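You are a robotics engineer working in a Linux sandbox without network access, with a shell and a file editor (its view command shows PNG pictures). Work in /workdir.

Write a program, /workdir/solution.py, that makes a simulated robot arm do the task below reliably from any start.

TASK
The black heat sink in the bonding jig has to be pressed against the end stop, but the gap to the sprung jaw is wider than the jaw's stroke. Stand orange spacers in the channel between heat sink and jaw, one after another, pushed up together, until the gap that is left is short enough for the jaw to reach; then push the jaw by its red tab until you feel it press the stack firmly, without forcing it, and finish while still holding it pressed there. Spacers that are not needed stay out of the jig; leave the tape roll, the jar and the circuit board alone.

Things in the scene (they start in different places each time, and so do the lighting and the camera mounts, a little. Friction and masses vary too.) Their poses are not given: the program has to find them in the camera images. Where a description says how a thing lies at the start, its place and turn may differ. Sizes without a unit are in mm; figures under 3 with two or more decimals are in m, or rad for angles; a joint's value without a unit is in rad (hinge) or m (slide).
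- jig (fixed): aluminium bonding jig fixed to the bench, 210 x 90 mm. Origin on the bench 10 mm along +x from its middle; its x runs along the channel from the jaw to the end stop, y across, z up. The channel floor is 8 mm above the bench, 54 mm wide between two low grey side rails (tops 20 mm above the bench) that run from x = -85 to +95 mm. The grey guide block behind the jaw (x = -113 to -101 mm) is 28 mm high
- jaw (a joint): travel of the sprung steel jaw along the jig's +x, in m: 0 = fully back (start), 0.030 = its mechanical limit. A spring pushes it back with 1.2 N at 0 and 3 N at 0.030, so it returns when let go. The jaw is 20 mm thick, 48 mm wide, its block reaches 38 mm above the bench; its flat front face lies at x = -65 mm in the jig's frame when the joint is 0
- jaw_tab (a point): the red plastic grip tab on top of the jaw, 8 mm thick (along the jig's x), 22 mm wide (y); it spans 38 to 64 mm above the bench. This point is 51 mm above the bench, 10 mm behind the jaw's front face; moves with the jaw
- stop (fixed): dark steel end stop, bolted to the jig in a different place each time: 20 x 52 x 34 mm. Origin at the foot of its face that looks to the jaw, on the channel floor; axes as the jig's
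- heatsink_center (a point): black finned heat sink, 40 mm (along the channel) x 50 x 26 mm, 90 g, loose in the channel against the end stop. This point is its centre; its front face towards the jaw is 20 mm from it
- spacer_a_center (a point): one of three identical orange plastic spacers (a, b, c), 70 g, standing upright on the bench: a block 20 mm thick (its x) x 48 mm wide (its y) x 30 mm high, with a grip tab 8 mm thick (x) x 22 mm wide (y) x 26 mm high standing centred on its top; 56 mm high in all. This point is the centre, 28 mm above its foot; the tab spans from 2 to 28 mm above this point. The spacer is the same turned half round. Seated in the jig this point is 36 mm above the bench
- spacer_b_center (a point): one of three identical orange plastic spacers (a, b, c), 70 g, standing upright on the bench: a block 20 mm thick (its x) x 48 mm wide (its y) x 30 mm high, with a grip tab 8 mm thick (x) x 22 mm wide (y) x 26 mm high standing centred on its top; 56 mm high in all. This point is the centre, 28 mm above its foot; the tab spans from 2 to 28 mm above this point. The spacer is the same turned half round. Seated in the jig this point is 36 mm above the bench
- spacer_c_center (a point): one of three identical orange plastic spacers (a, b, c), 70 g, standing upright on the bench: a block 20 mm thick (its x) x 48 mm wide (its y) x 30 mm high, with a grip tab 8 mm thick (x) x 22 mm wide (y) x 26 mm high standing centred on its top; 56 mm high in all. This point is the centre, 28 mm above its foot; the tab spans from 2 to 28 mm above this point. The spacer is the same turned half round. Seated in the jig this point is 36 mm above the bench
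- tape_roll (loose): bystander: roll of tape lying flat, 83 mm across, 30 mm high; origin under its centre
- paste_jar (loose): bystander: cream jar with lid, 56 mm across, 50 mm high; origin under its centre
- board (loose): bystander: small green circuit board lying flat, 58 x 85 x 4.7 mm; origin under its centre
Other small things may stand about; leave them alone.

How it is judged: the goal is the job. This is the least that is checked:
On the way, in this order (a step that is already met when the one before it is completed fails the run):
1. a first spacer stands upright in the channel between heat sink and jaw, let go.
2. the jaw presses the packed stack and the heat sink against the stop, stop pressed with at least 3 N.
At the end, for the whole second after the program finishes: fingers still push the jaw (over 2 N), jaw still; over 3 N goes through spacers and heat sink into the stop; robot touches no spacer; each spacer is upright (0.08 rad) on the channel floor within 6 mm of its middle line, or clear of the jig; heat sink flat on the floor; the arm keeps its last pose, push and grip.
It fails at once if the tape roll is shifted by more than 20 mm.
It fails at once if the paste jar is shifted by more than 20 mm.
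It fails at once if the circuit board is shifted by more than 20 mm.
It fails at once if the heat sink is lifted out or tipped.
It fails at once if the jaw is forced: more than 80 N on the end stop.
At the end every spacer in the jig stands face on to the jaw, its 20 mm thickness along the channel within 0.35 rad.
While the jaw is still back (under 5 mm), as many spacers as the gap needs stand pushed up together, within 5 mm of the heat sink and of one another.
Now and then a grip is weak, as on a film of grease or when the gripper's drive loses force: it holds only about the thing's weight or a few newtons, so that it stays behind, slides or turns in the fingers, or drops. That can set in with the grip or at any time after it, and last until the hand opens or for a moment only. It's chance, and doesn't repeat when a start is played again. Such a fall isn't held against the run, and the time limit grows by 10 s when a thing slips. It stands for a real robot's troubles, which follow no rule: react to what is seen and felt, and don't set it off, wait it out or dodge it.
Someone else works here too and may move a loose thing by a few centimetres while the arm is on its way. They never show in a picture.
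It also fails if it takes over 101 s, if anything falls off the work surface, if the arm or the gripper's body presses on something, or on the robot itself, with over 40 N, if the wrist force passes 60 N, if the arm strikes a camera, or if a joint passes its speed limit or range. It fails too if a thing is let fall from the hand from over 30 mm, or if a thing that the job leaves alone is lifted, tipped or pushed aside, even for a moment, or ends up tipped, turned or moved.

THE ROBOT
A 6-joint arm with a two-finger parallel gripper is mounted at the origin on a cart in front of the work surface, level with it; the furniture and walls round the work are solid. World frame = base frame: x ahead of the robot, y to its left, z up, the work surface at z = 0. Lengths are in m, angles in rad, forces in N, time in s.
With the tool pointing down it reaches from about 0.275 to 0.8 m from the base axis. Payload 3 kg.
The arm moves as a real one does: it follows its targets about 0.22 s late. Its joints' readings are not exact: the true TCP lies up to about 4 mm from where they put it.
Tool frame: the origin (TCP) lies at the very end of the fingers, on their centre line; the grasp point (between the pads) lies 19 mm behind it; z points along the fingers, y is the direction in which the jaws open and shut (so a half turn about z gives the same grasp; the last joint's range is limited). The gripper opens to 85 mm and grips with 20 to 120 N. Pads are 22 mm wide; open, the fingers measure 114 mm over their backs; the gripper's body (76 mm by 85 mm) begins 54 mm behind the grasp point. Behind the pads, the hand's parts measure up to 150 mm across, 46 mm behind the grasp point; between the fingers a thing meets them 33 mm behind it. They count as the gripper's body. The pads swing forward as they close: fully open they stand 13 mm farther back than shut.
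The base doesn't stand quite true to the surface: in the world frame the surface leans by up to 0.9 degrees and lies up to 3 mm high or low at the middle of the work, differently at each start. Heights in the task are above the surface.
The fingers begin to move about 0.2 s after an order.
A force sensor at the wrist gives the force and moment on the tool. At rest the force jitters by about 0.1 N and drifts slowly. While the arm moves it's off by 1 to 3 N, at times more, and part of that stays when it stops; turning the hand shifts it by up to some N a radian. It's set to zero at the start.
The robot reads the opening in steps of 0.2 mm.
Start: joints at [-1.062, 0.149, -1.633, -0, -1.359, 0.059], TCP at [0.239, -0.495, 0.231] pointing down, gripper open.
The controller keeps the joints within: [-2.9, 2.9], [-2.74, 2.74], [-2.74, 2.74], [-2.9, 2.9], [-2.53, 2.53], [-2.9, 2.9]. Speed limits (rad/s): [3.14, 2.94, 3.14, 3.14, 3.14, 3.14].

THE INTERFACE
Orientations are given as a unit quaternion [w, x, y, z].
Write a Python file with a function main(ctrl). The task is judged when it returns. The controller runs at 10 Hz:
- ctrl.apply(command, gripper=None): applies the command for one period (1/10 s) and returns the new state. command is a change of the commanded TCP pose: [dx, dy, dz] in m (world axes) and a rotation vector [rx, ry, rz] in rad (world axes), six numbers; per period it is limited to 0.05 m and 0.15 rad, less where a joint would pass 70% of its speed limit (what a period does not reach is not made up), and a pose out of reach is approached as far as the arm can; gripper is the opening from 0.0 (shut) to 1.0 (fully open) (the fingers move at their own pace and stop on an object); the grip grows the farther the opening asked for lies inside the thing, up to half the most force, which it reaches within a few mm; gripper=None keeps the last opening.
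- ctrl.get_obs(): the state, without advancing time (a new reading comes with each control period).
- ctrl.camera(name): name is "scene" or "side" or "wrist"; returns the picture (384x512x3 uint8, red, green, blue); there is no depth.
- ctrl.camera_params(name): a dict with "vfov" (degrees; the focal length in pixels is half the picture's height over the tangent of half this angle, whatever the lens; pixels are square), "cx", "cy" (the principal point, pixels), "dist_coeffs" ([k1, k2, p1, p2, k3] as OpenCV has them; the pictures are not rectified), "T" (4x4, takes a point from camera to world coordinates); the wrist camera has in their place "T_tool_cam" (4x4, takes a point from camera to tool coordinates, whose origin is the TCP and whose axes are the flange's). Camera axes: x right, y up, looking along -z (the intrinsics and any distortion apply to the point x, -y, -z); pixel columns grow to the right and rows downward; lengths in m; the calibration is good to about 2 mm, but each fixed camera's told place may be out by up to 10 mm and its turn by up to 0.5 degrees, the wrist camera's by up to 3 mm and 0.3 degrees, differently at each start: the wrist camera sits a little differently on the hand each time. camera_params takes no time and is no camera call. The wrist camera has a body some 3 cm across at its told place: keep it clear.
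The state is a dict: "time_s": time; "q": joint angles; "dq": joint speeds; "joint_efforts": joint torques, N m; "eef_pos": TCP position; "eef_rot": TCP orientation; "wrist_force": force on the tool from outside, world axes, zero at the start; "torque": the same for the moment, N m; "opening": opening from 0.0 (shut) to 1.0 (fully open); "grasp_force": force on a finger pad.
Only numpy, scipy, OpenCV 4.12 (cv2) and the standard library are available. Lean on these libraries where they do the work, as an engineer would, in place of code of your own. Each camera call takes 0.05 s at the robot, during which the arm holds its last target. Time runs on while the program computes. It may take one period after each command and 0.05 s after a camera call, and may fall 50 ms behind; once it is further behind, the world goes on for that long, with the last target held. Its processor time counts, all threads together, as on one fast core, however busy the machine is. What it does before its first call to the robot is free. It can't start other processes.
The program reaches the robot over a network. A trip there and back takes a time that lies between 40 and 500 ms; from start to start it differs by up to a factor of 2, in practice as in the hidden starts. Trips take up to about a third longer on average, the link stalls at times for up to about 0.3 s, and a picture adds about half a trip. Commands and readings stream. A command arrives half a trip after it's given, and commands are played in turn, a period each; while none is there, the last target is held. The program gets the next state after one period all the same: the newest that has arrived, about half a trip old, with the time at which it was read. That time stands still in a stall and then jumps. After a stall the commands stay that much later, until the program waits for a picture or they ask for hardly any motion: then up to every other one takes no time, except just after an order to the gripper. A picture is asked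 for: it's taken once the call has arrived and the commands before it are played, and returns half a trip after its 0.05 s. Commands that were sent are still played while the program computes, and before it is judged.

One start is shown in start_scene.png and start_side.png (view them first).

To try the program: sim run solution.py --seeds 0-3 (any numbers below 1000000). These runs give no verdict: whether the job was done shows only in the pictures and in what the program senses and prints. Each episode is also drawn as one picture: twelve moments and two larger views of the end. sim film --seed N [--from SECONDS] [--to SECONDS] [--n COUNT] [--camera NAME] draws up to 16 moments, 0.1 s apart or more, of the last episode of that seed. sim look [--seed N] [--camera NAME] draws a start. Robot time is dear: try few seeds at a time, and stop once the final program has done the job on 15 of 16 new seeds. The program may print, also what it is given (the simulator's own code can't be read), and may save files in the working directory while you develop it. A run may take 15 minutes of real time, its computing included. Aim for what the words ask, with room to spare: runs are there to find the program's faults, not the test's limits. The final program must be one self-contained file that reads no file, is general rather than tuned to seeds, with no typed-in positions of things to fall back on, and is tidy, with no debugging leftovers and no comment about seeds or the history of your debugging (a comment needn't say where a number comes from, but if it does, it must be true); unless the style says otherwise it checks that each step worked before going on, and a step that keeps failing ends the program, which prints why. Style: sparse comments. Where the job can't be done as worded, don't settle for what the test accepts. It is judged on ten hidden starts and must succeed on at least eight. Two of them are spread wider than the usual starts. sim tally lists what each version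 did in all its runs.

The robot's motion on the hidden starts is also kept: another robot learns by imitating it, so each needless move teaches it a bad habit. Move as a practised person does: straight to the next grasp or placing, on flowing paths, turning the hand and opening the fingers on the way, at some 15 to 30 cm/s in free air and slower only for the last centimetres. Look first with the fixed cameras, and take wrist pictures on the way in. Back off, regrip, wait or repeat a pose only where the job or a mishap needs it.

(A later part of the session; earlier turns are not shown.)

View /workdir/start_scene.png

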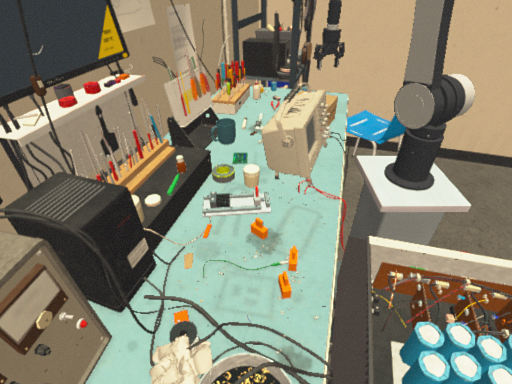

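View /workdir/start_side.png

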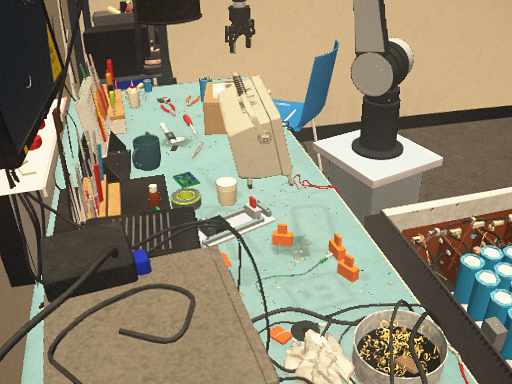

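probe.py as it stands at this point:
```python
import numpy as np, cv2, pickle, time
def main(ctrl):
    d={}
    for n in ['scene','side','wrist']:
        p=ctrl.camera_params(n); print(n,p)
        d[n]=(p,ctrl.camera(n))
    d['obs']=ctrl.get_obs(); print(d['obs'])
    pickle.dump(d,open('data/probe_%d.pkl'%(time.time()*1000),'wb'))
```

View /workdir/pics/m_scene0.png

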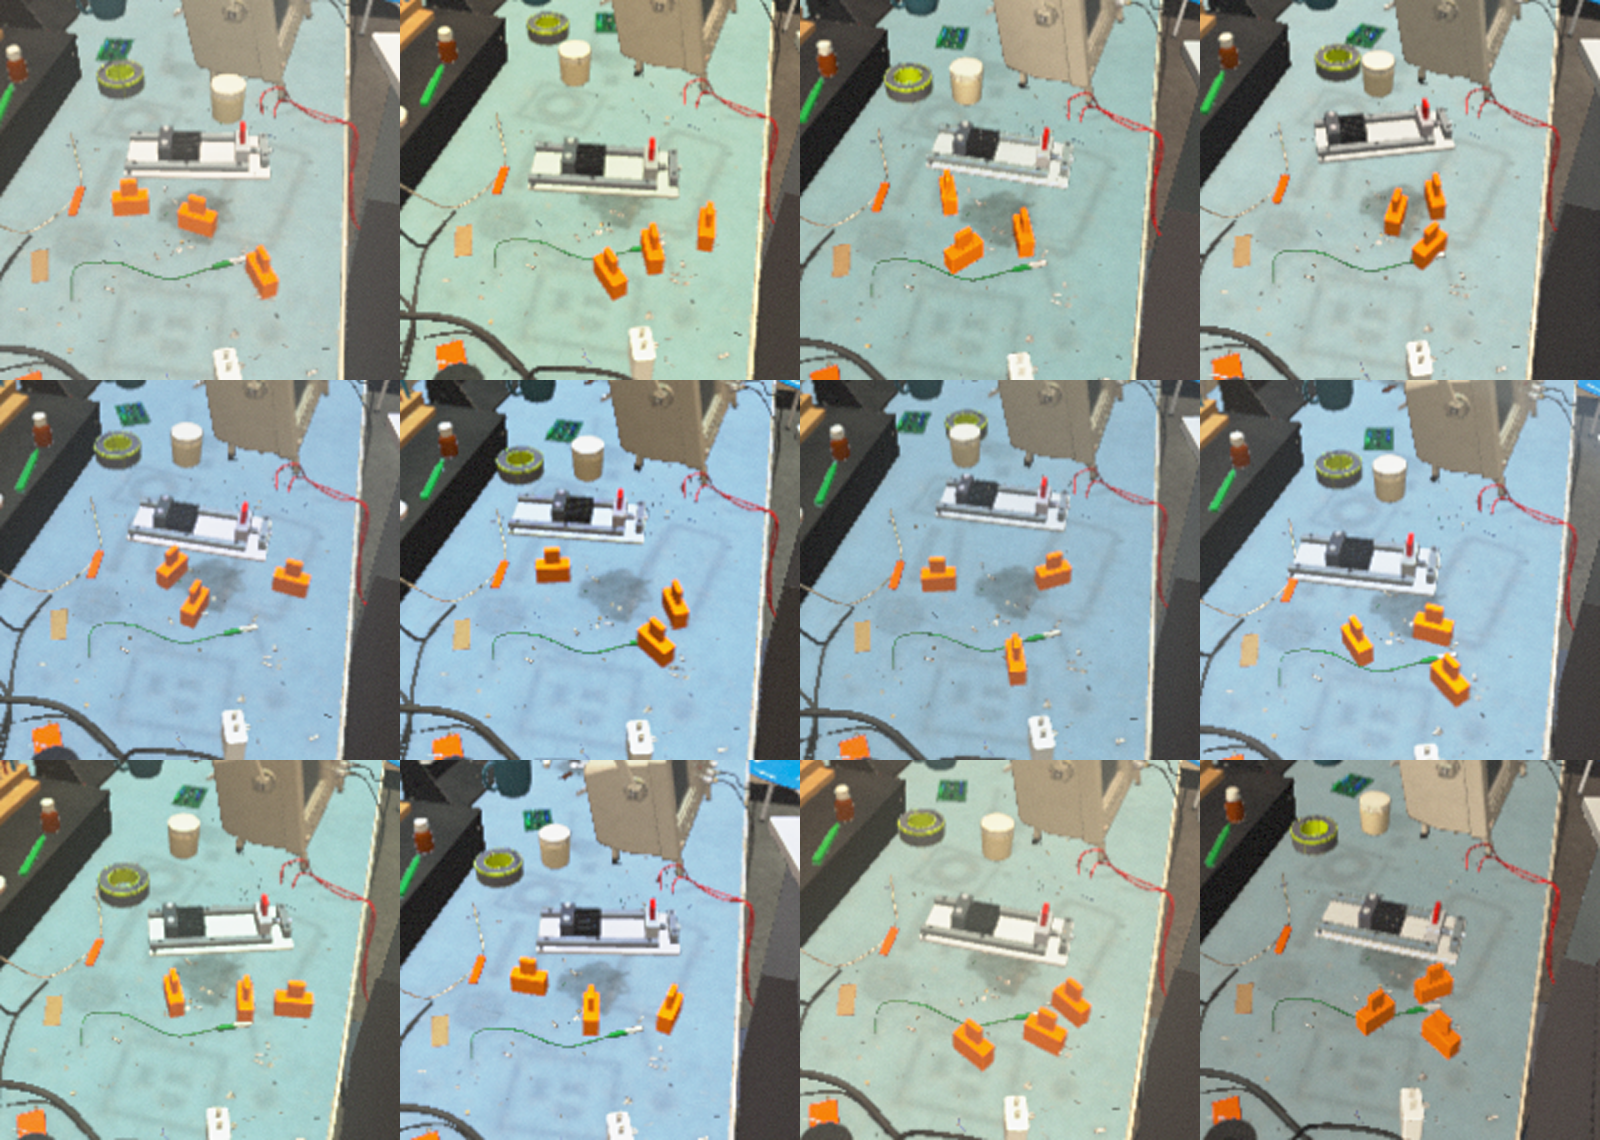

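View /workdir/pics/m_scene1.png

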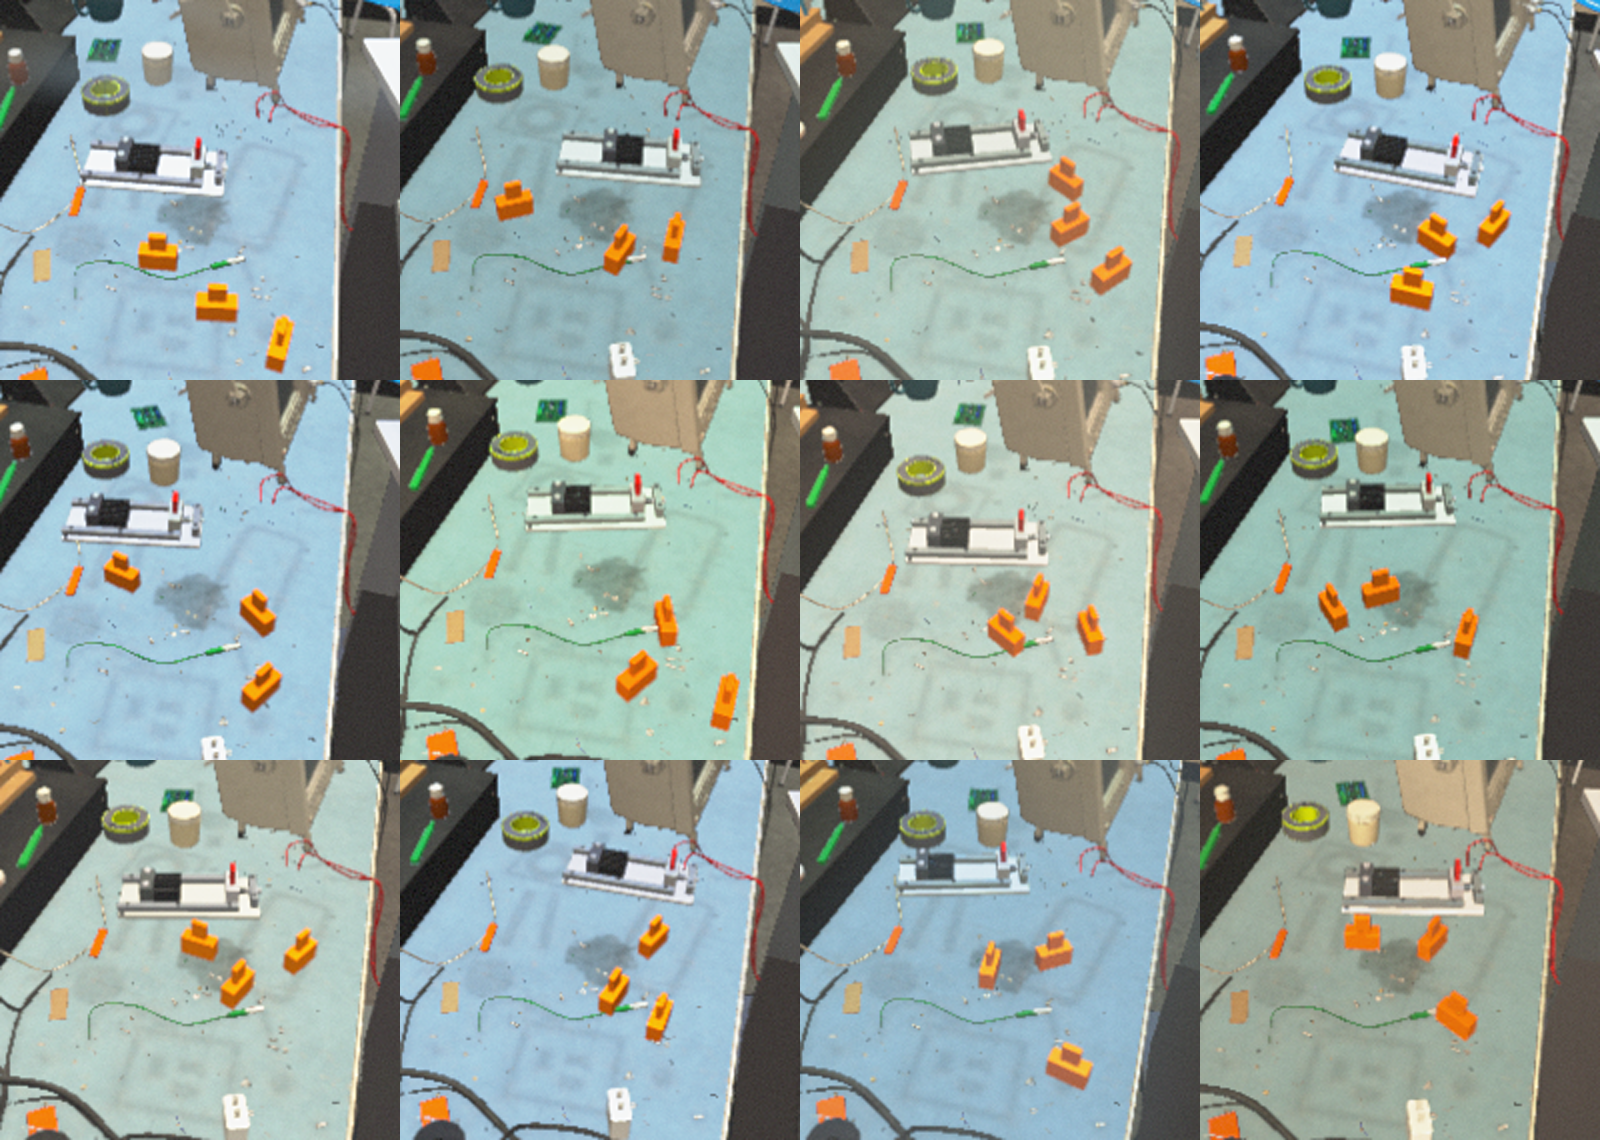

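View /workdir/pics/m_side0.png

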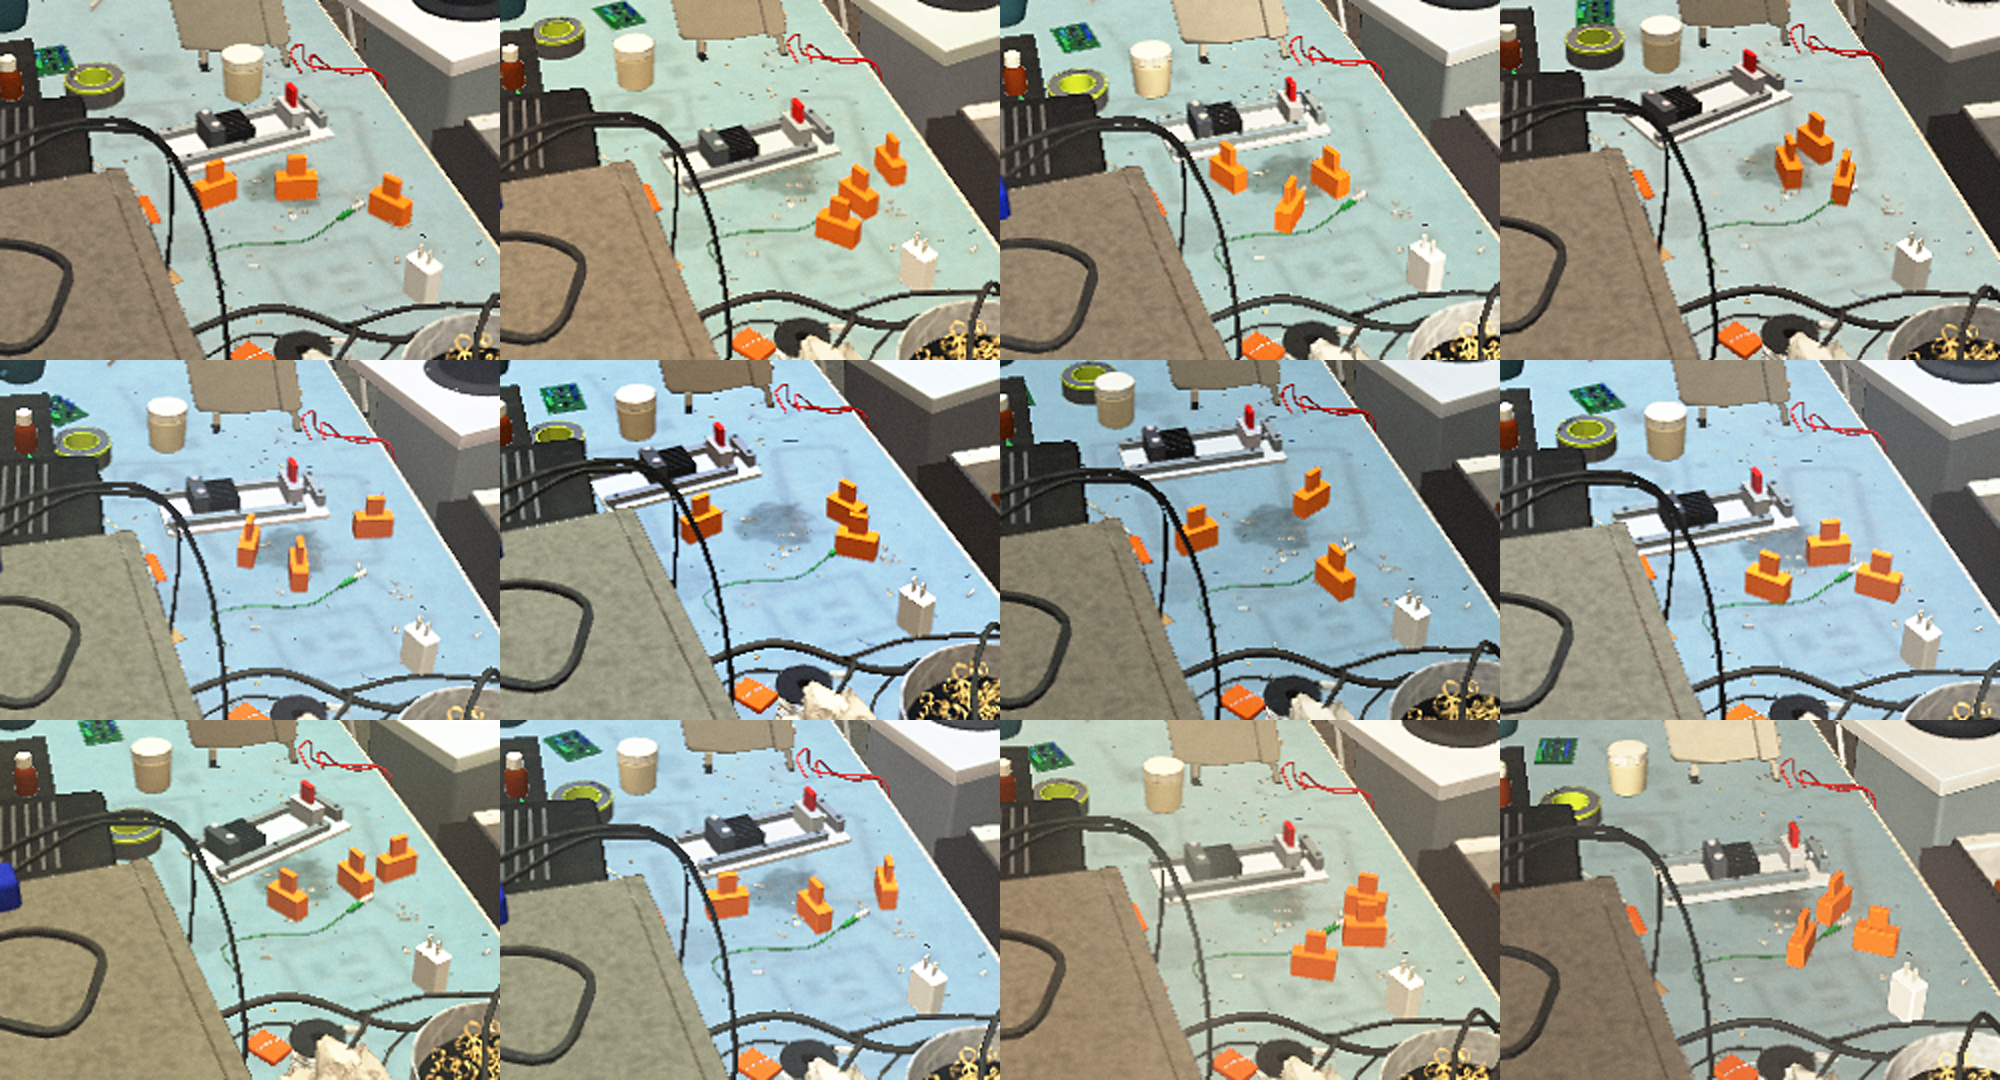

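```bash
cd /workdir; cat > t.py <<'E'
import cv2,numpy as np,pickle,glob
d=pickle.load(open(glob.glob('data/probe*')[0],'rb'))
for n in ['scene','side']:
    im=cv2.resize(d[n][1][...,::-1],None,fx=3,fy=3,interpolation=cv2.INTER_CUBIC)
    p=d[n][0];f=192/np.tan(np.radians(p['vfov'])/2);T=np.linalg.inv(p['T'])
    def pr(P):
        c=T[:3,:3]@P+T[:3,3];x=np.array([c[0],-c[1]])/-c[2];x=x*(1+p['dist_coeffs'][0]*x@x)
        return tuple(int(v) for v in (x*f+[p['cx'],p['cy']])*3)
    for x in np.arange(.3,.81,.1):
        for y in np.arange(-.5,.51,.1):
            q=pr(np.array([x,y,0]));cv2.circle(im,q,3,(255,0,0),-1);cv2.putText(im,'%.1f,%.1f'%(x,y),q,0,.35,(255,0,0))
    cv2.imwrite(f'pics/g_{n}.png',im)
E
python t.py
```

View /workdir/pics/g_scene.png

View /workdir/pics/g_side.png

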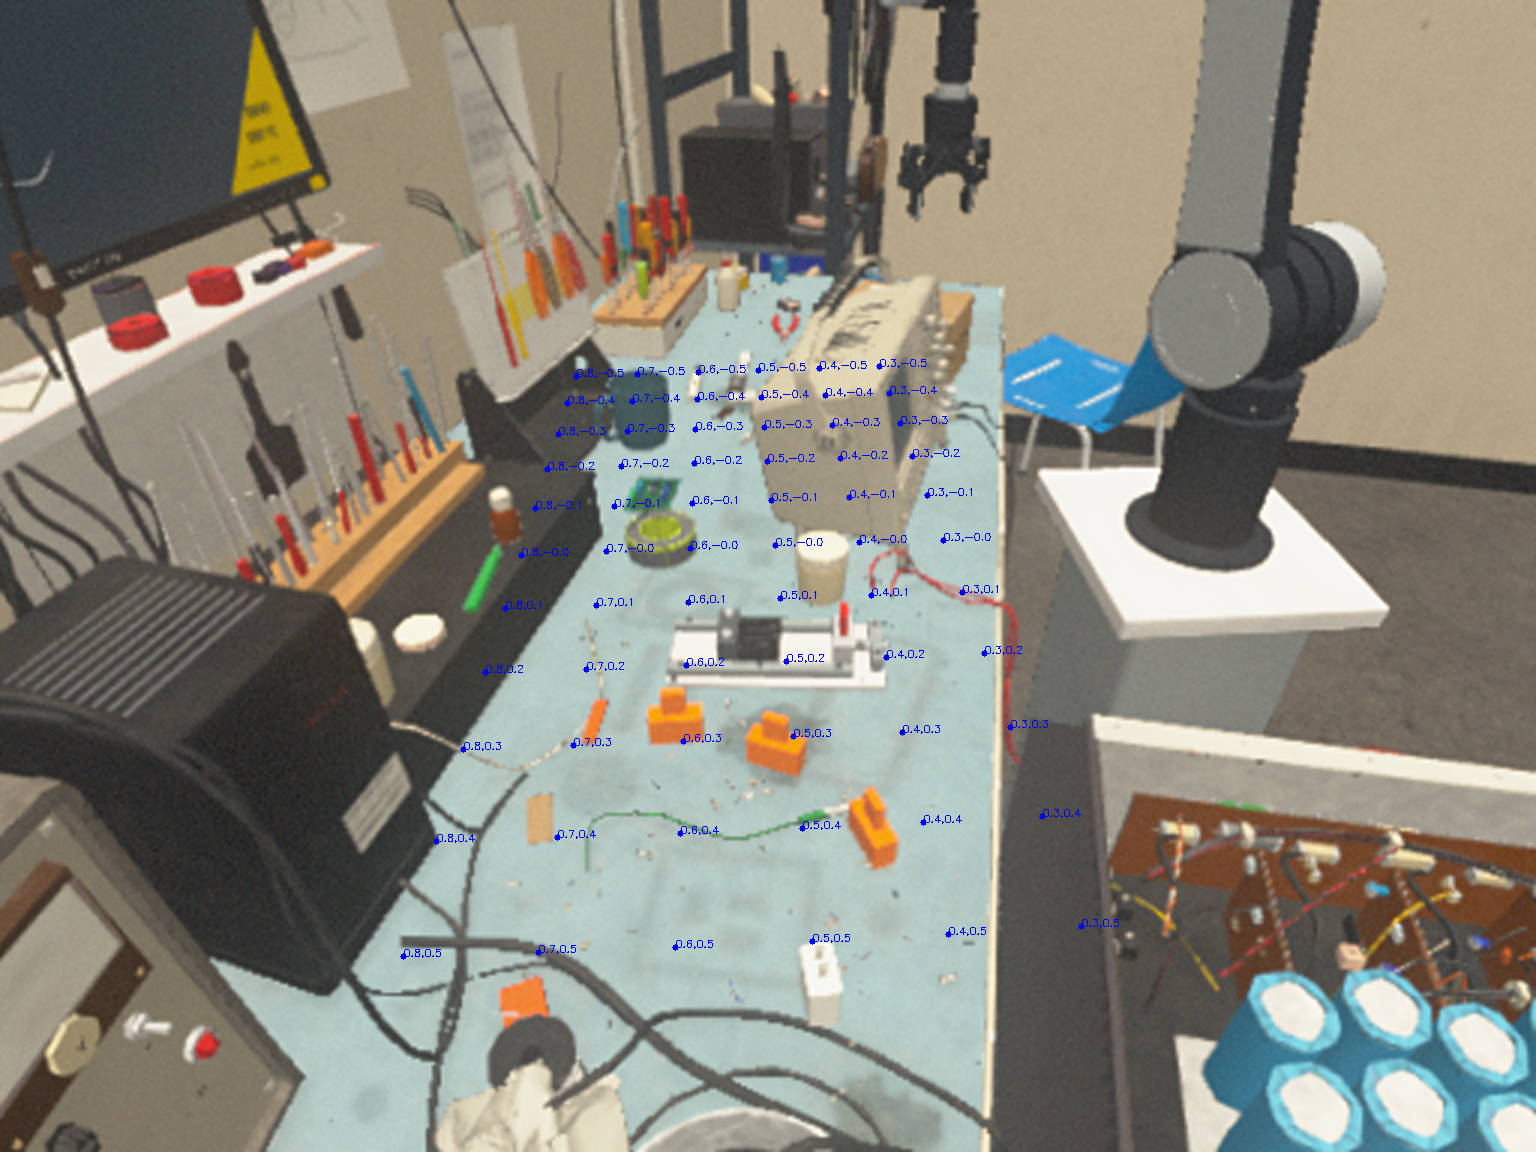

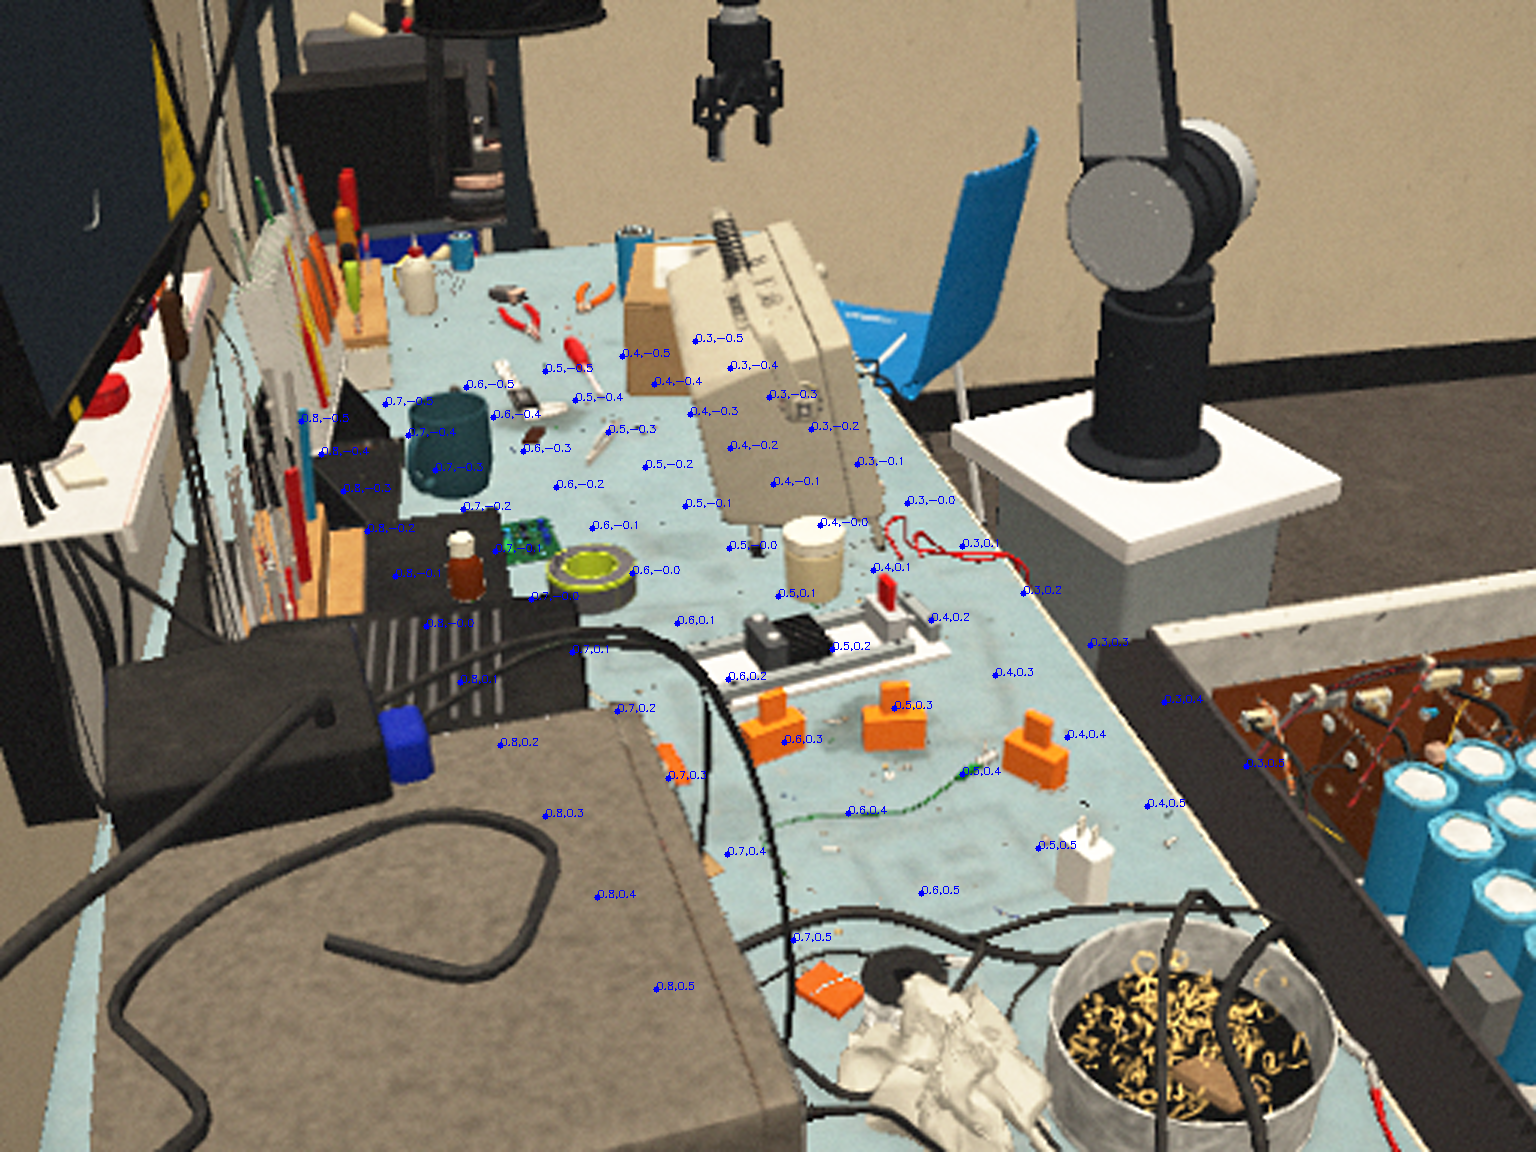

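```bash
cd /workdir; cat > t.py <<'E'
import cv2,numpy as np,pickle,glob
d=pickle.load(open(glob.glob('data/probe*')[0],'rb'))
def ray(n,uv):
    p=d[n][0];f=192/np.tan(np.radians(p['vfov'])/2);K=np.array([[f,0,p['cx']],[0,f,p['cy']],[0,0,1]])
    x=cv2.undistortPoints(np.array([[uv]],float)/3,K,p['dist_coeffs'])[0,0]
    v=p['T'][:3,:3]@[x[0],-x[1],-1];return p['T'][:3,3],v/np.linalg.norm(v)
for a,b in [((935,280),(790,222)),((915,340),(822,330)),((755,405),(682,352)),((828,440),(803,408)),((845,290),(720,212)),((845,605),(888,577))]:
    (o,u),(p,v)=ray('scene',a),ray('side',b)
    s=np.linalg.lstsq(np.c_[u,-v],p-o,rcond=None)[0];print((o+s[0]*u).round(3),(p+s[1]*v).round(3))
E
python t.py
```

```text
[ 0.269 -0.309  0.207] [ 0.269 -0.308  0.204]
[ 0.326 -0.142  0.191] [ 0.33  -0.126  0.149]
[ 0.52  -0.033  0.167] [ 0.523 -0.044  0.19 ]
[0.448 0.043 0.162] [0.447 0.048 0.154]
[ 0.405 -0.193  0.236] [ 0.406 -0.203  0.263]
[0.442 0.183 0.056] [0.44  0.189 0.049]
```

```bash
cd /workdir; cat > probe.py <<'E'
import numpy as np, cv2, pickle, time
from scipy.spatial.transform import Rotation as R
def main(ctrl):
    D=dict(par={n:ctrl.camera_params(n) for n in ['scene','side','wrist']},pics=[],log=[])
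    o=ctrl.get_obs(); cur=np.r_[o['eef_pos'],-1.121]
    def pic(n):
        a=ctrl.get_obs();im=ctrl.camera(n);b=ctrl.get_obs();D['pics'].append((n,im,b,a,len(D['log'])));print(n,a['time_s'],b['time_s'])
    def go(pts,v=.25,g=None,settle=6):
        P=[cur.copy()]
        for p in pts:
            p=np.array(p);n=int(np.ceil(max(np.linalg.norm((p-P[-1])[:3])/v,abs(p[3]-P[-1][3])/1.2,.1)*10));P+=list(np.linspace(P[-1],p,n+1)[1:])
        d=np.diff(P,axis=0);d=np.array([np.convolve(c,np.ones(4)/4) for c in d.T]).T
        for s in list(d)+[np.zeros(4)]*settle:
            cur[:]+=s;D['log'].append((cur.copy(),ctrl.apply([*s[:3],0,0,s[3]],g)))
    pic('scene');pic('side')
    go([(.27,-.43,.31,-1),(.47,.05,.31,0),(.5,.18,.2,0)]);pic('wrist')
    go([(.5,.18,.13,0)],g=.55);pic('wrist')
    go([(.49,.18,.09,0)]);pic('wrist');pic('scene')
    go([(.49,.25,.13,1),(.51,.325,.09,1.3)]);pic('wrist')
    go([(.45,.38,.09,.3)],g=.26);pic('wrist')
    go([(.45,.38,.09,.3)],g=0);pic('wrist')
    go([(.40,.29,.09,0),(.40,.29,.012,0)],g=0);pic('wrist')
    for i in range(40):
        go([(.40,.29,.012-.0005*i,0)],settle=1)
        f=D['log'][-1][1]['wrist_force']
        if f[2]>12: break
    go([cur.copy()])
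    go([(.40,.29,.05,0)])
    pickle.dump(D,open('data/p1_%d.pkl'%(time.time()*1000),'wb'))
E
sim run probe.py --seeds 0
cat > t.py <<'E'
import cv2,numpy as np,pickle,glob
np.set_printoptions(precision=4,suppress=True,linewidth=200)
D=pickle.load(open(sorted(glob.glob('data/p1*'))[-1],'rb'))
for c,o in D['log'][:50]+D['log'][-90:]: print('%.2f'%o['time_s'],c[:3],o['eef_pos'],o['wrist_force'].round(1),round(o['opening'],3))
ims=[p[1][...,::-1] for p in D['pics'] if p[0]=='wrist'][:6]
cv2.imwrite('pics/w.png',cv2.resize(np.vstack([np.hstack(ims[:3]),np.hstack(ims[3:])]),None,fx=1.3,fy=1.3))
E
python t.py
```

View /workdir/pics/w.png

```text
seed 0: ran (29.28 s)
  peaks (forces smoothed over 0.04 s; joint_speed as a share of its limit): {'wrist_N': 15.74, 'joint_speed': 0.38}
  printed:
    scene 0.0 0.15
    side 0.15 0.3833
    wrist 4.5833 4.775
    wrist 5.975 6.175
    wrist 7.275 7.4667
    scene 7.4667 7.65
    wrist 9.85 10.075
    wrist 11.875 12.0667
    wrist 13.0667 13.2583
    wrist 15.0583 15.2583
seed 0 drawn, picture: /workdir/pics/film_2_0.png
1 run
0.48 [ 0.2406 -0.4918  0.2347] [ 0.239  -0.4951  0.2307] [ 0.  -0.1 -0.1] 1.0
0.57 [ 0.2437 -0.4853  0.2427] [ 0.2391 -0.4951  0.2307] [ 0.   0.  -0.1] 1.0
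0.68 [ 0.2483 -0.4756  0.2545] [ 0.239  -0.495   0.2309] [-0.4 -0.3 -0.5] 1.0
0.78 [ 0.2545 -0.4625  0.2704] [ 0.24   -0.4919  0.2349] [-1.3 -0.2 -0.4] 1.0
0.88 [ 0.2607 -0.4495  0.2862] [ 0.2431 -0.4859  0.2433] [-0.5 -0.5 -1.1] 1.0
0.97 [ 0.2677 -0.434   0.2981] [ 0.2484 -0.4764  0.2559] [-1.5 -0.7 -0.7] 1.0
1.07 [ 0.2756 -0.4161  0.306 ] [ 0.2543 -0.4643  0.2702] [-0.3  1.1  0.1] 1.0
1.18 [ 0.2843 -0.3957  0.31  ] [ 0.2617 -0.45    0.2858] [ 0.2 -0.8  0.4] 1.0
1.27 [ 0.2938 -0.3729  0.31  ] [ 0.2686 -0.436   0.2967] [-0.9 -0.3  0.3] 1.0
1.38 [ 0.3033 -0.35    0.31  ] [ 0.277  -0.4165  0.305 ] [0.4 1.4 0.5] 1.0
1.48 [ 0.3129 -0.3271  0.31  ] [ 0.2857 -0.3963  0.3093] [0.2 0.3 0.9] 1.0
1.57 [ 0.3224 -0.3043  0.31  ] [ 0.294  -0.3764  0.311 ] [-1.   0.3 -0.1] 1.0
1.68 [ 0.3319 -0.2814  0.31  ] [ 0.3033 -0.354   0.3118] [-0.5 -0.8 -0.1] 1.0
1.77 [ 0.3414 -0.2586  0.31  ] [ 0.3128 -0.3313  0.3122] [-0.9  1.2 -0.7] 1.0
1.88 [ 0.351  -0.2357  0.31  ] [ 0.323  -0.3067  0.3124] [ 0.2 -0.3 -0.5] 1.0
1.98 [ 0.3605 -0.2129  0.31  ] [ 0.3325 -0.2839  0.3124] [-0.5 -0.5  0.1] 1.0
2.08 [ 0.37 -0.19  0.31] [ 0.3412 -0.263   0.3124] [-0.5 -0.1 -0.3] 1.0
2.18 [ 0.3795 -0.1671  0.31  ] [ 0.3515 -0.2383  0.3125] [-1.7  0.2 -0.7] 1.0
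2.27 [ 0.389  -0.1443  0.31  ] [ 0.3602 -0.2174  0.3125] [0.6 0.6 0.6] 1.0
2.38 [ 0.3986 -0.1214  0.31  ] [ 0.3696 -0.1946  0.3125] [-1.6 -0.5 -0. ] 1.0
2.48 [ 0.4081 -0.0986  0.31  ] [ 0.3791 -0.1718  0.3126] [-1.4  0.5 -0.1] 1.0
2.58 [ 0.4176 -0.0757  0.31  ] [ 0.3884 -0.1489  0.3126] [-1.2 -0.4  0.4] 1.0
2.68 [ 0.4271 -0.0529  0.31  ] [ 0.3972 -0.1239  0.3126] [-0.7  0.  -1. ] 1.0
2.77 [ 0.4367 -0.03    0.31  ] [ 0.4037 -0.1027  0.3119] [ 0.3  0.7 -2. ] 1.0
2.88 [ 0.4462 -0.0071  0.31  ] [ 0.4122 -0.08    0.3119] [-0.3 -1.  -0.1] 1.0
2.98 [0.4557 0.0157 0.31  ] [ 0.421  -0.0573  0.3121] [-0.2 -0.5  0.1] 1.0
3.08 [0.4639 0.0375 0.3061] [ 0.4306 -0.0329  0.3123] [0.1 1.5 0.9] 1.0
3.18 [0.4708 0.0582 0.2982] [ 0.4403 -0.0104  0.3123] [-0.9 -0.9 -0.5] 1.0
3.28 [0.4764 0.0779 0.2864] [0.4493 0.0119 0.3111] [ 0.1 -0.7 -0. ] 1.0
3.38 [0.4807 0.0964 0.2707] [0.4575 0.0334 0.307 ] [-1.  -0.5 -0.4] 1.0
3.48 [0.485 0.115 0.255] [0.4645 0.0541 0.2993] [-0.6  1.  -0.2] 1.0
3.58 [0.4893 0.1336 0.2393] [0.4704 0.0738 0.2881] [-0.8 -0.4 -0.1] 1.0
3.68 [0.4936 0.1521 0.2236] [0.4761 0.093  0.2754] [-0.7 -0.7  0.4] 1.0
3.77 [0.4968 0.1661 0.2118] [0.481  0.1104 0.2628] [-0.5 -1.   0.8] 1.0
3.88 [0.4989 0.1754 0.2039] [0.4858 0.1305 0.2464] [ 0.2 -0.3 -0.2] 1.0
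3.98 [0.5  0.18 0.2 ] [0.4892 0.1472 0.2307] [-1.9  0.2  0.7] 1.0
4.08 [0.5  0.18 0.2 ] [0.4926 0.1599 0.218 ] [-0.1 -0.5  0.4] 1.0
4.17 [0.5  0.18 0.2 ] [0.496  0.1701 0.2087] [-0.6 -0.7 -0.3] 1.0
4.28 [0.5  0.18 0.2 ] [0.4979 0.1757 0.2038] [-0.5 -0.1  0.1] 1.0
4.38 [0.5  0.18 0.2 ] [0.499  0.1781 0.2019] [-1.4  0.  -0.4] 1.0
4.47 [0.5  0.18 0.2 ] [0.4996 0.1789 0.2014] [-0.7  0.  -0.3] 1.0
4.58 [0.5  0.18 0.2 ] [0.4999 0.1793 0.2011] [-0.7 -0.3 -0. ] 1.0
4.88 [0.5    0.18   0.1942] [0.5001 0.1797 0.2006] [-0.9 -0.4 -0.1] 1.0
4.97 [0.5    0.18   0.1825] [0.5002 0.1798 0.2005] [-1.  -0.5 -0.1] 1.0
5.07 [0.5   0.18  0.165] [0.5015 0.1804 0.1997] [-0.9 -0.8 -0.5] 1.0
5.17 [0.5    0.18   0.1475] [0.5039 0.1814 0.195 ] [-0.9 -1.5  0.5] 0.845
5.28 [0.5    0.18   0.1358] [0.503  0.1811 0.1818] [-0.8 -1.2  0.1] 0.676
5.37 [0.5  0.18 0.13] [0.5016 0.1804 0.1662] [-1.2 -0.3  0. ] 0.551
5.47 [0.5  0.18 0.13] [0.5005 0.18   0.1497] [-1.  -0.3 -0.2] 0.549
5.57 [0.5  0.18 0.13] [0.5001 0.1798 0.1399] [-1.3 -0.8  0.1] 0.549
18.95 [0.4    0.29   0.0088] [0.4001 0.2898 0.0096] [-0.7 -0.3 -0.1] 0.0
19.06 [0.4    0.29   0.0086] [0.4001 0.2898 0.0095] [-0.8 -0.5  0.1] 0.0
19.15 [0.4    0.29   0.0085] [0.4001 0.2898 0.0094] [-0.6 -0.4 -0. ] 0.0
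19.26 [0.4    0.29   0.0085] [0.4001 0.2898 0.0093] [-0.9 -0.2 -0.1] 0.0
19.35 [0.4    0.29   0.0084] [0.4001 0.2898 0.0092] [-0.8 -0.3 -0.2] 0.0
19.46 [0.4    0.29   0.0083] [0.4001 0.2898 0.0091] [-0.9 -0.3 -0.1] 0.0
19.56 [0.4    0.29   0.0081] [0.4001 0.2898 0.009 ] [-0.6 -0.3  0.1] 0.0
19.65 [0.4   0.29  0.008] [0.4001 0.2898 0.0089] [-0.7 -0.2 -0. ] 0.0
19.76 [0.4   0.29  0.008] [0.4001 0.2898 0.0088] [-0.7 -0.2 -0.1] 0.0
19.86 [0.4    0.29   0.0079] [0.4001 0.2898 0.0087] [-0.7 -0.3  0.1] 0.0
19.95 [0.4    0.29   0.0077] [0.4001 0.2898 0.0086] [-0.8 -0.3  0.1] 0.0
20.05 [0.4    0.29   0.0076] [0.4001 0.2898 0.0085] [-0.8 -0.2 -0.1] 0.0
20.15 [0.4    0.29   0.0075] [0.4001 0.2898 0.0084] [-0.6 -0.3  0.2] 0.0
20.26 [0.4    0.29   0.0075] [0.4001 0.2898 0.0083] [-0.7 -0.1  0.1] 0.0
20.36 [0.4    0.29   0.0074] [0.4001 0.2898 0.0081] [-0.8 -0.1  0.1] 0.0
20.46 [0.4    0.29   0.0072] [0.4001 0.2898 0.0081] [-0.7 -0.2  0. ] 0.0
20.56 [0.4    0.29   0.0071] [0.4001 0.2898 0.008 ] [-0.6 -0.2  0. ] 0.0
20.66 [0.4   0.29  0.007] [0.4001 0.2898 0.0079] [-0.6 -0.2 -0.1] 0.0
20.76 [0.4   0.29  0.007] [0.4001 0.2898 0.0078] [-0.6 -0.2 -0.1] 0.0
20.86 [0.4    0.29   0.0069] [0.4001 0.2898 0.0077] [-0.6 -0.3  0.1] 0.0
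20.96 [0.4    0.29   0.0067] [0.4001 0.2898 0.0076] [-0.6 -0.2  0.1] 0.0
21.06 [0.4    0.29   0.0066] [0.4001 0.2898 0.0075] [-0.7 -0.3  0.1] 0.0
21.16 [0.4    0.29   0.0065] [0.4001 0.2898 0.0074] [-0.7 -0.2  0. ] 0.0
21.26 [0.4    0.29   0.0065] [0.4001 0.2898 0.0073] [-0.6 -0.2  0.1] 0.0
21.36 [0.4    0.29   0.0064] [0.4001 0.2898 0.0072] [-0.8 -0.1  0.2] 0.0
21.46 [0.4    0.29   0.0062] [0.4001 0.2898 0.0071] [-0.8  0.   0. ] 0.0
21.55 [0.4    0.29   0.0061] [0.4001 0.2898 0.007 ] [-1.   0.1  0.1] 0.0
21.66 [0.4   0.29  0.006] [0.4001 0.2898 0.0069] [-0.8  0.  -0.1] 0.0
21.76 [0.4   0.29  0.006] [0.4001 0.2897 0.0068] [-0.7  0.1  0.1] 0.0
21.86 [0.4    0.29   0.0059] [0.4001 0.2898 0.0067] [-0.6 -0.1  0.1] 0.0
21.95 [0.4    0.29   0.0057] [0.4001 0.2898 0.0066] [-0.8 -0.   0.1] 0.0
22.06 [0.4    0.29   0.0056] [0.4001 0.2898 0.0065] [-0.7  0.   0.2] 0.0
22.16 [0.4    0.29   0.0055] [0.4001 0.2898 0.0064] [-0.8  0.   0. ] 0.0
22.26 [0.4    0.29   0.0055] [0.4001 0.2897 0.0063] [-0.8 -0.   0.1] 0.0
22.35 [0.4    0.29   0.0054] [0.4001 0.2898 0.0062] [-0.8  0.2 -0. ] 0.0
22.45 [0.4    0.29   0.0052] [0.4001 0.2898 0.0061] [-0.7  0.1  0.1] 0.0
22.56 [0.4    0.29   0.0051] [0.4001 0.2898 0.006 ] [-0.7 -0.1  0.1] 0.0
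22.66 [0.4   0.29  0.005] [0.4001 0.2898 0.0059] [-0.8 -0.   0.1] 0.0
22.76 [0.4   0.29  0.005] [0.4001 0.2898 0.0058] [-0.9  0.   0.1] 0.0
22.86 [0.4    0.29   0.0049] [0.4001 0.2898 0.0057] [-0.5  0.1 -0. ] 0.0
22.96 [0.4    0.29   0.0048] [0.4001 0.2898 0.0056] [-0.9  0.1 -0. ] 0.0
23.05 [0.4    0.29   0.0046] [0.4001 0.2898 0.0055] [-0.9 -0.1  0.3] 0.0
23.15 [0.4    0.29   0.0045] [0.4001 0.2898 0.0054] [-0.7 -0.   0. ] 0.0
23.26 [0.4    0.29   0.0045] [0.4001 0.2897 0.0053] [-0.8 -0.1  0.1] 0.0
23.35 [0.4    0.29   0.0044] [0.4001 0.2898 0.0052] [-0.7  0.   0. ] 0.0
23.46 [0.4    0.29   0.0043] [0.4001 0.2898 0.0051] [-0.8 -0.1  0.2] 0.0
23.56 [0.4    0.29   0.0041] [0.4001 0.2898 0.005 ] [-0.6 -0.1  0.1] 0.0
23.66 [0.4   0.29  0.004] [0.4001 0.2898 0.0049] [-0.9 -0.2 -0. ] 0.0
23.75 [0.4   0.29  0.004] [0.4001 0.2898 0.0048] [-1.  -0.1  0.1] 0.0
23.81 [0.4    0.29   0.0039] [0.4001 0.2898 0.0047] [-0.7 -0.1  0. ] 0.0
23.96 [0.4    0.29   0.0037] [0.4001 0.2898 0.0046] [-0.6 -0.1 -0. ] 0.0
24.05 [0.4    0.29   0.0036] [0.4001 0.2898 0.0045] [-0.8 -0.1 -0.2] 0.0
24.06 [0.4    0.29   0.0035] [0.4001 0.2898 0.0045] [-0.8 -0.2 -0.2] 0.0
24.06 [0.4    0.29   0.0035] [0.4001 0.2898 0.0045] [-0.8 -0.2 -0.2] 0.0
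24.36 [0.4    0.29   0.0034] [0.4001 0.2898 0.0042] [-0.8 -0.2 -0. ] 0.0
24.46 [0.4    0.29   0.0032] [0.4001 0.2898 0.0042] [-0.8 -0.4 -0. ] 0.0
24.56 [0.4    0.29   0.0031] [0.4001 0.2898 0.0041] [-0.8 -0.2  0.1] 0.0
24.66 [0.4   0.29  0.003] [0.4001 0.2898 0.0039] [-0.8  0.   0.1] 0.0
24.76 [0.4   0.29  0.003] [0.4001 0.2898 0.0038] [-1.  -0.1 -0. ] 0.0
24.86 [0.4    0.29   0.0029] [0.4001 0.2898 0.0036] [-0.7 -0.1  0. ] 0.0
24.96 [0.4    0.29   0.0027] [0.4001 0.2898 0.0036] [-1.  -0.1 -0. ] 0.0
25.05 [0.4    0.29   0.0026] [0.4001 0.2898 0.0035] [-0.8 -0.2 -0. ] 0.0
25.15 [0.4    0.29   0.0025] [0.4001 0.2898 0.0034] [-0.9 -0.2  0.2] 0.0
25.26 [0.4    0.29   0.0025] [0.4001 0.2898 0.0034] [-1.4 -0.2  3. ] 0.0
25.36 [0.4    0.29   0.0024] [0.4001 0.2898 0.0034] [-1.9 -0.3  5.4] 0.0
25.46 [0.4    0.29   0.0023] [0.4001 0.2898 0.0033] [-2.4 -0.4  6.8] 0.0
25.56 [0.4    0.29   0.0021] [0.4001 0.2898 0.0033] [-2.6 -0.5  8.3] 0.0
25.65 [0.4   0.29  0.002] [0.4001 0.2898 0.0033] [-2.8 -0.7 10.1] 0.0
25.76 [0.4   0.29  0.002] [0.4001 0.2898 0.0033] [-3.2 -0.8 12.3] 0.0
25.86 [0.4   0.29  0.002] [0.4001 0.2898 0.0033] [-3.6 -0.9 14.2] 0.0
25.96 [0.4   0.29  0.002] [0.4001 0.2898 0.0033] [-3.8 -1.1 14.9] 0.0
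26.05 [0.4   0.29  0.002] [0.4001 0.2898 0.0033] [-3.8 -1.1 15.3] 0.0
26.15 [0.4   0.29  0.002] [0.4001 0.2898 0.0033] [-3.9 -1.2 15.4] 0.0
26.25 [0.4   0.29  0.002] [0.4001 0.2898 0.0033] [-3.8 -1.1 15.5] 0.0
26.35 [0.4   0.29  0.002] [0.4001 0.2898 0.0033] [-3.8 -1.1 15.5] 0.0
26.46 [0.4   0.29  0.002] [0.4001 0.2898 0.0033] [-3.9 -1.1 15.6] 0.0
26.56 [0.4   0.29  0.002] [0.4001 0.2898 0.0033] [-3.8 -0.9 15.4] 0.0
26.66 [0.4   0.29  0.002] [0.4001 0.2898 0.0033] [-3.8 -1.1 15.6] 0.0
26.76 [0.4   0.29  0.002] [0.4001 0.2898 0.0033] [-3.9 -1.2 15.4] 0.0
26.86 [0.4   0.29  0.008] [0.4001 0.2898 0.0033] [-3.9 -1.1 15.5] 0.0
26.92 [0.4  0.29 0.02] [0.4001 0.2898 0.0033] [-3.8 -1.2 15.4] 0.0
26.92 [0.4   0.29  0.032] [0.4001 0.2898 0.0033] [-3.8 -1.2 15.4] 0.0
27.16 [0.4   0.29  0.044] [0.3991 0.2889 0.0056] [-1.  -0.9 -0.4] 0.0
27.26 [0.4  0.29 0.05] [0.3978 0.2879 0.0112] [-0.4 -0.1 -0.5] 0.0
27.36 [0.4  0.29 0.05] [0.3974 0.2875 0.0176] [-1.   0.1 -0.8] 0.0
27.46 [0.4  0.29 0.05] [0.3972 0.2874 0.0271] [-1.2 -0.1  0. ] 0.0
27.55 [0.4  0.29 0.05] [0.3988 0.2887 0.0376] [-0.4  0.4 -0.6] 0.0
27.66 [0.4  0.29 0.05] [0.4001 0.2898 0.046 ] [-0.7  0.2  0.4] 0.0
27.76 [0.4  0.29 0.05] [0.4001 0.2898 0.0488] [-0.9  0.   0.2] 0.0
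27.85 [0.4  0.29 0.05] [0.3999 0.2896 0.0494] [-1.2 -0.2 -0.1] 0.0
```

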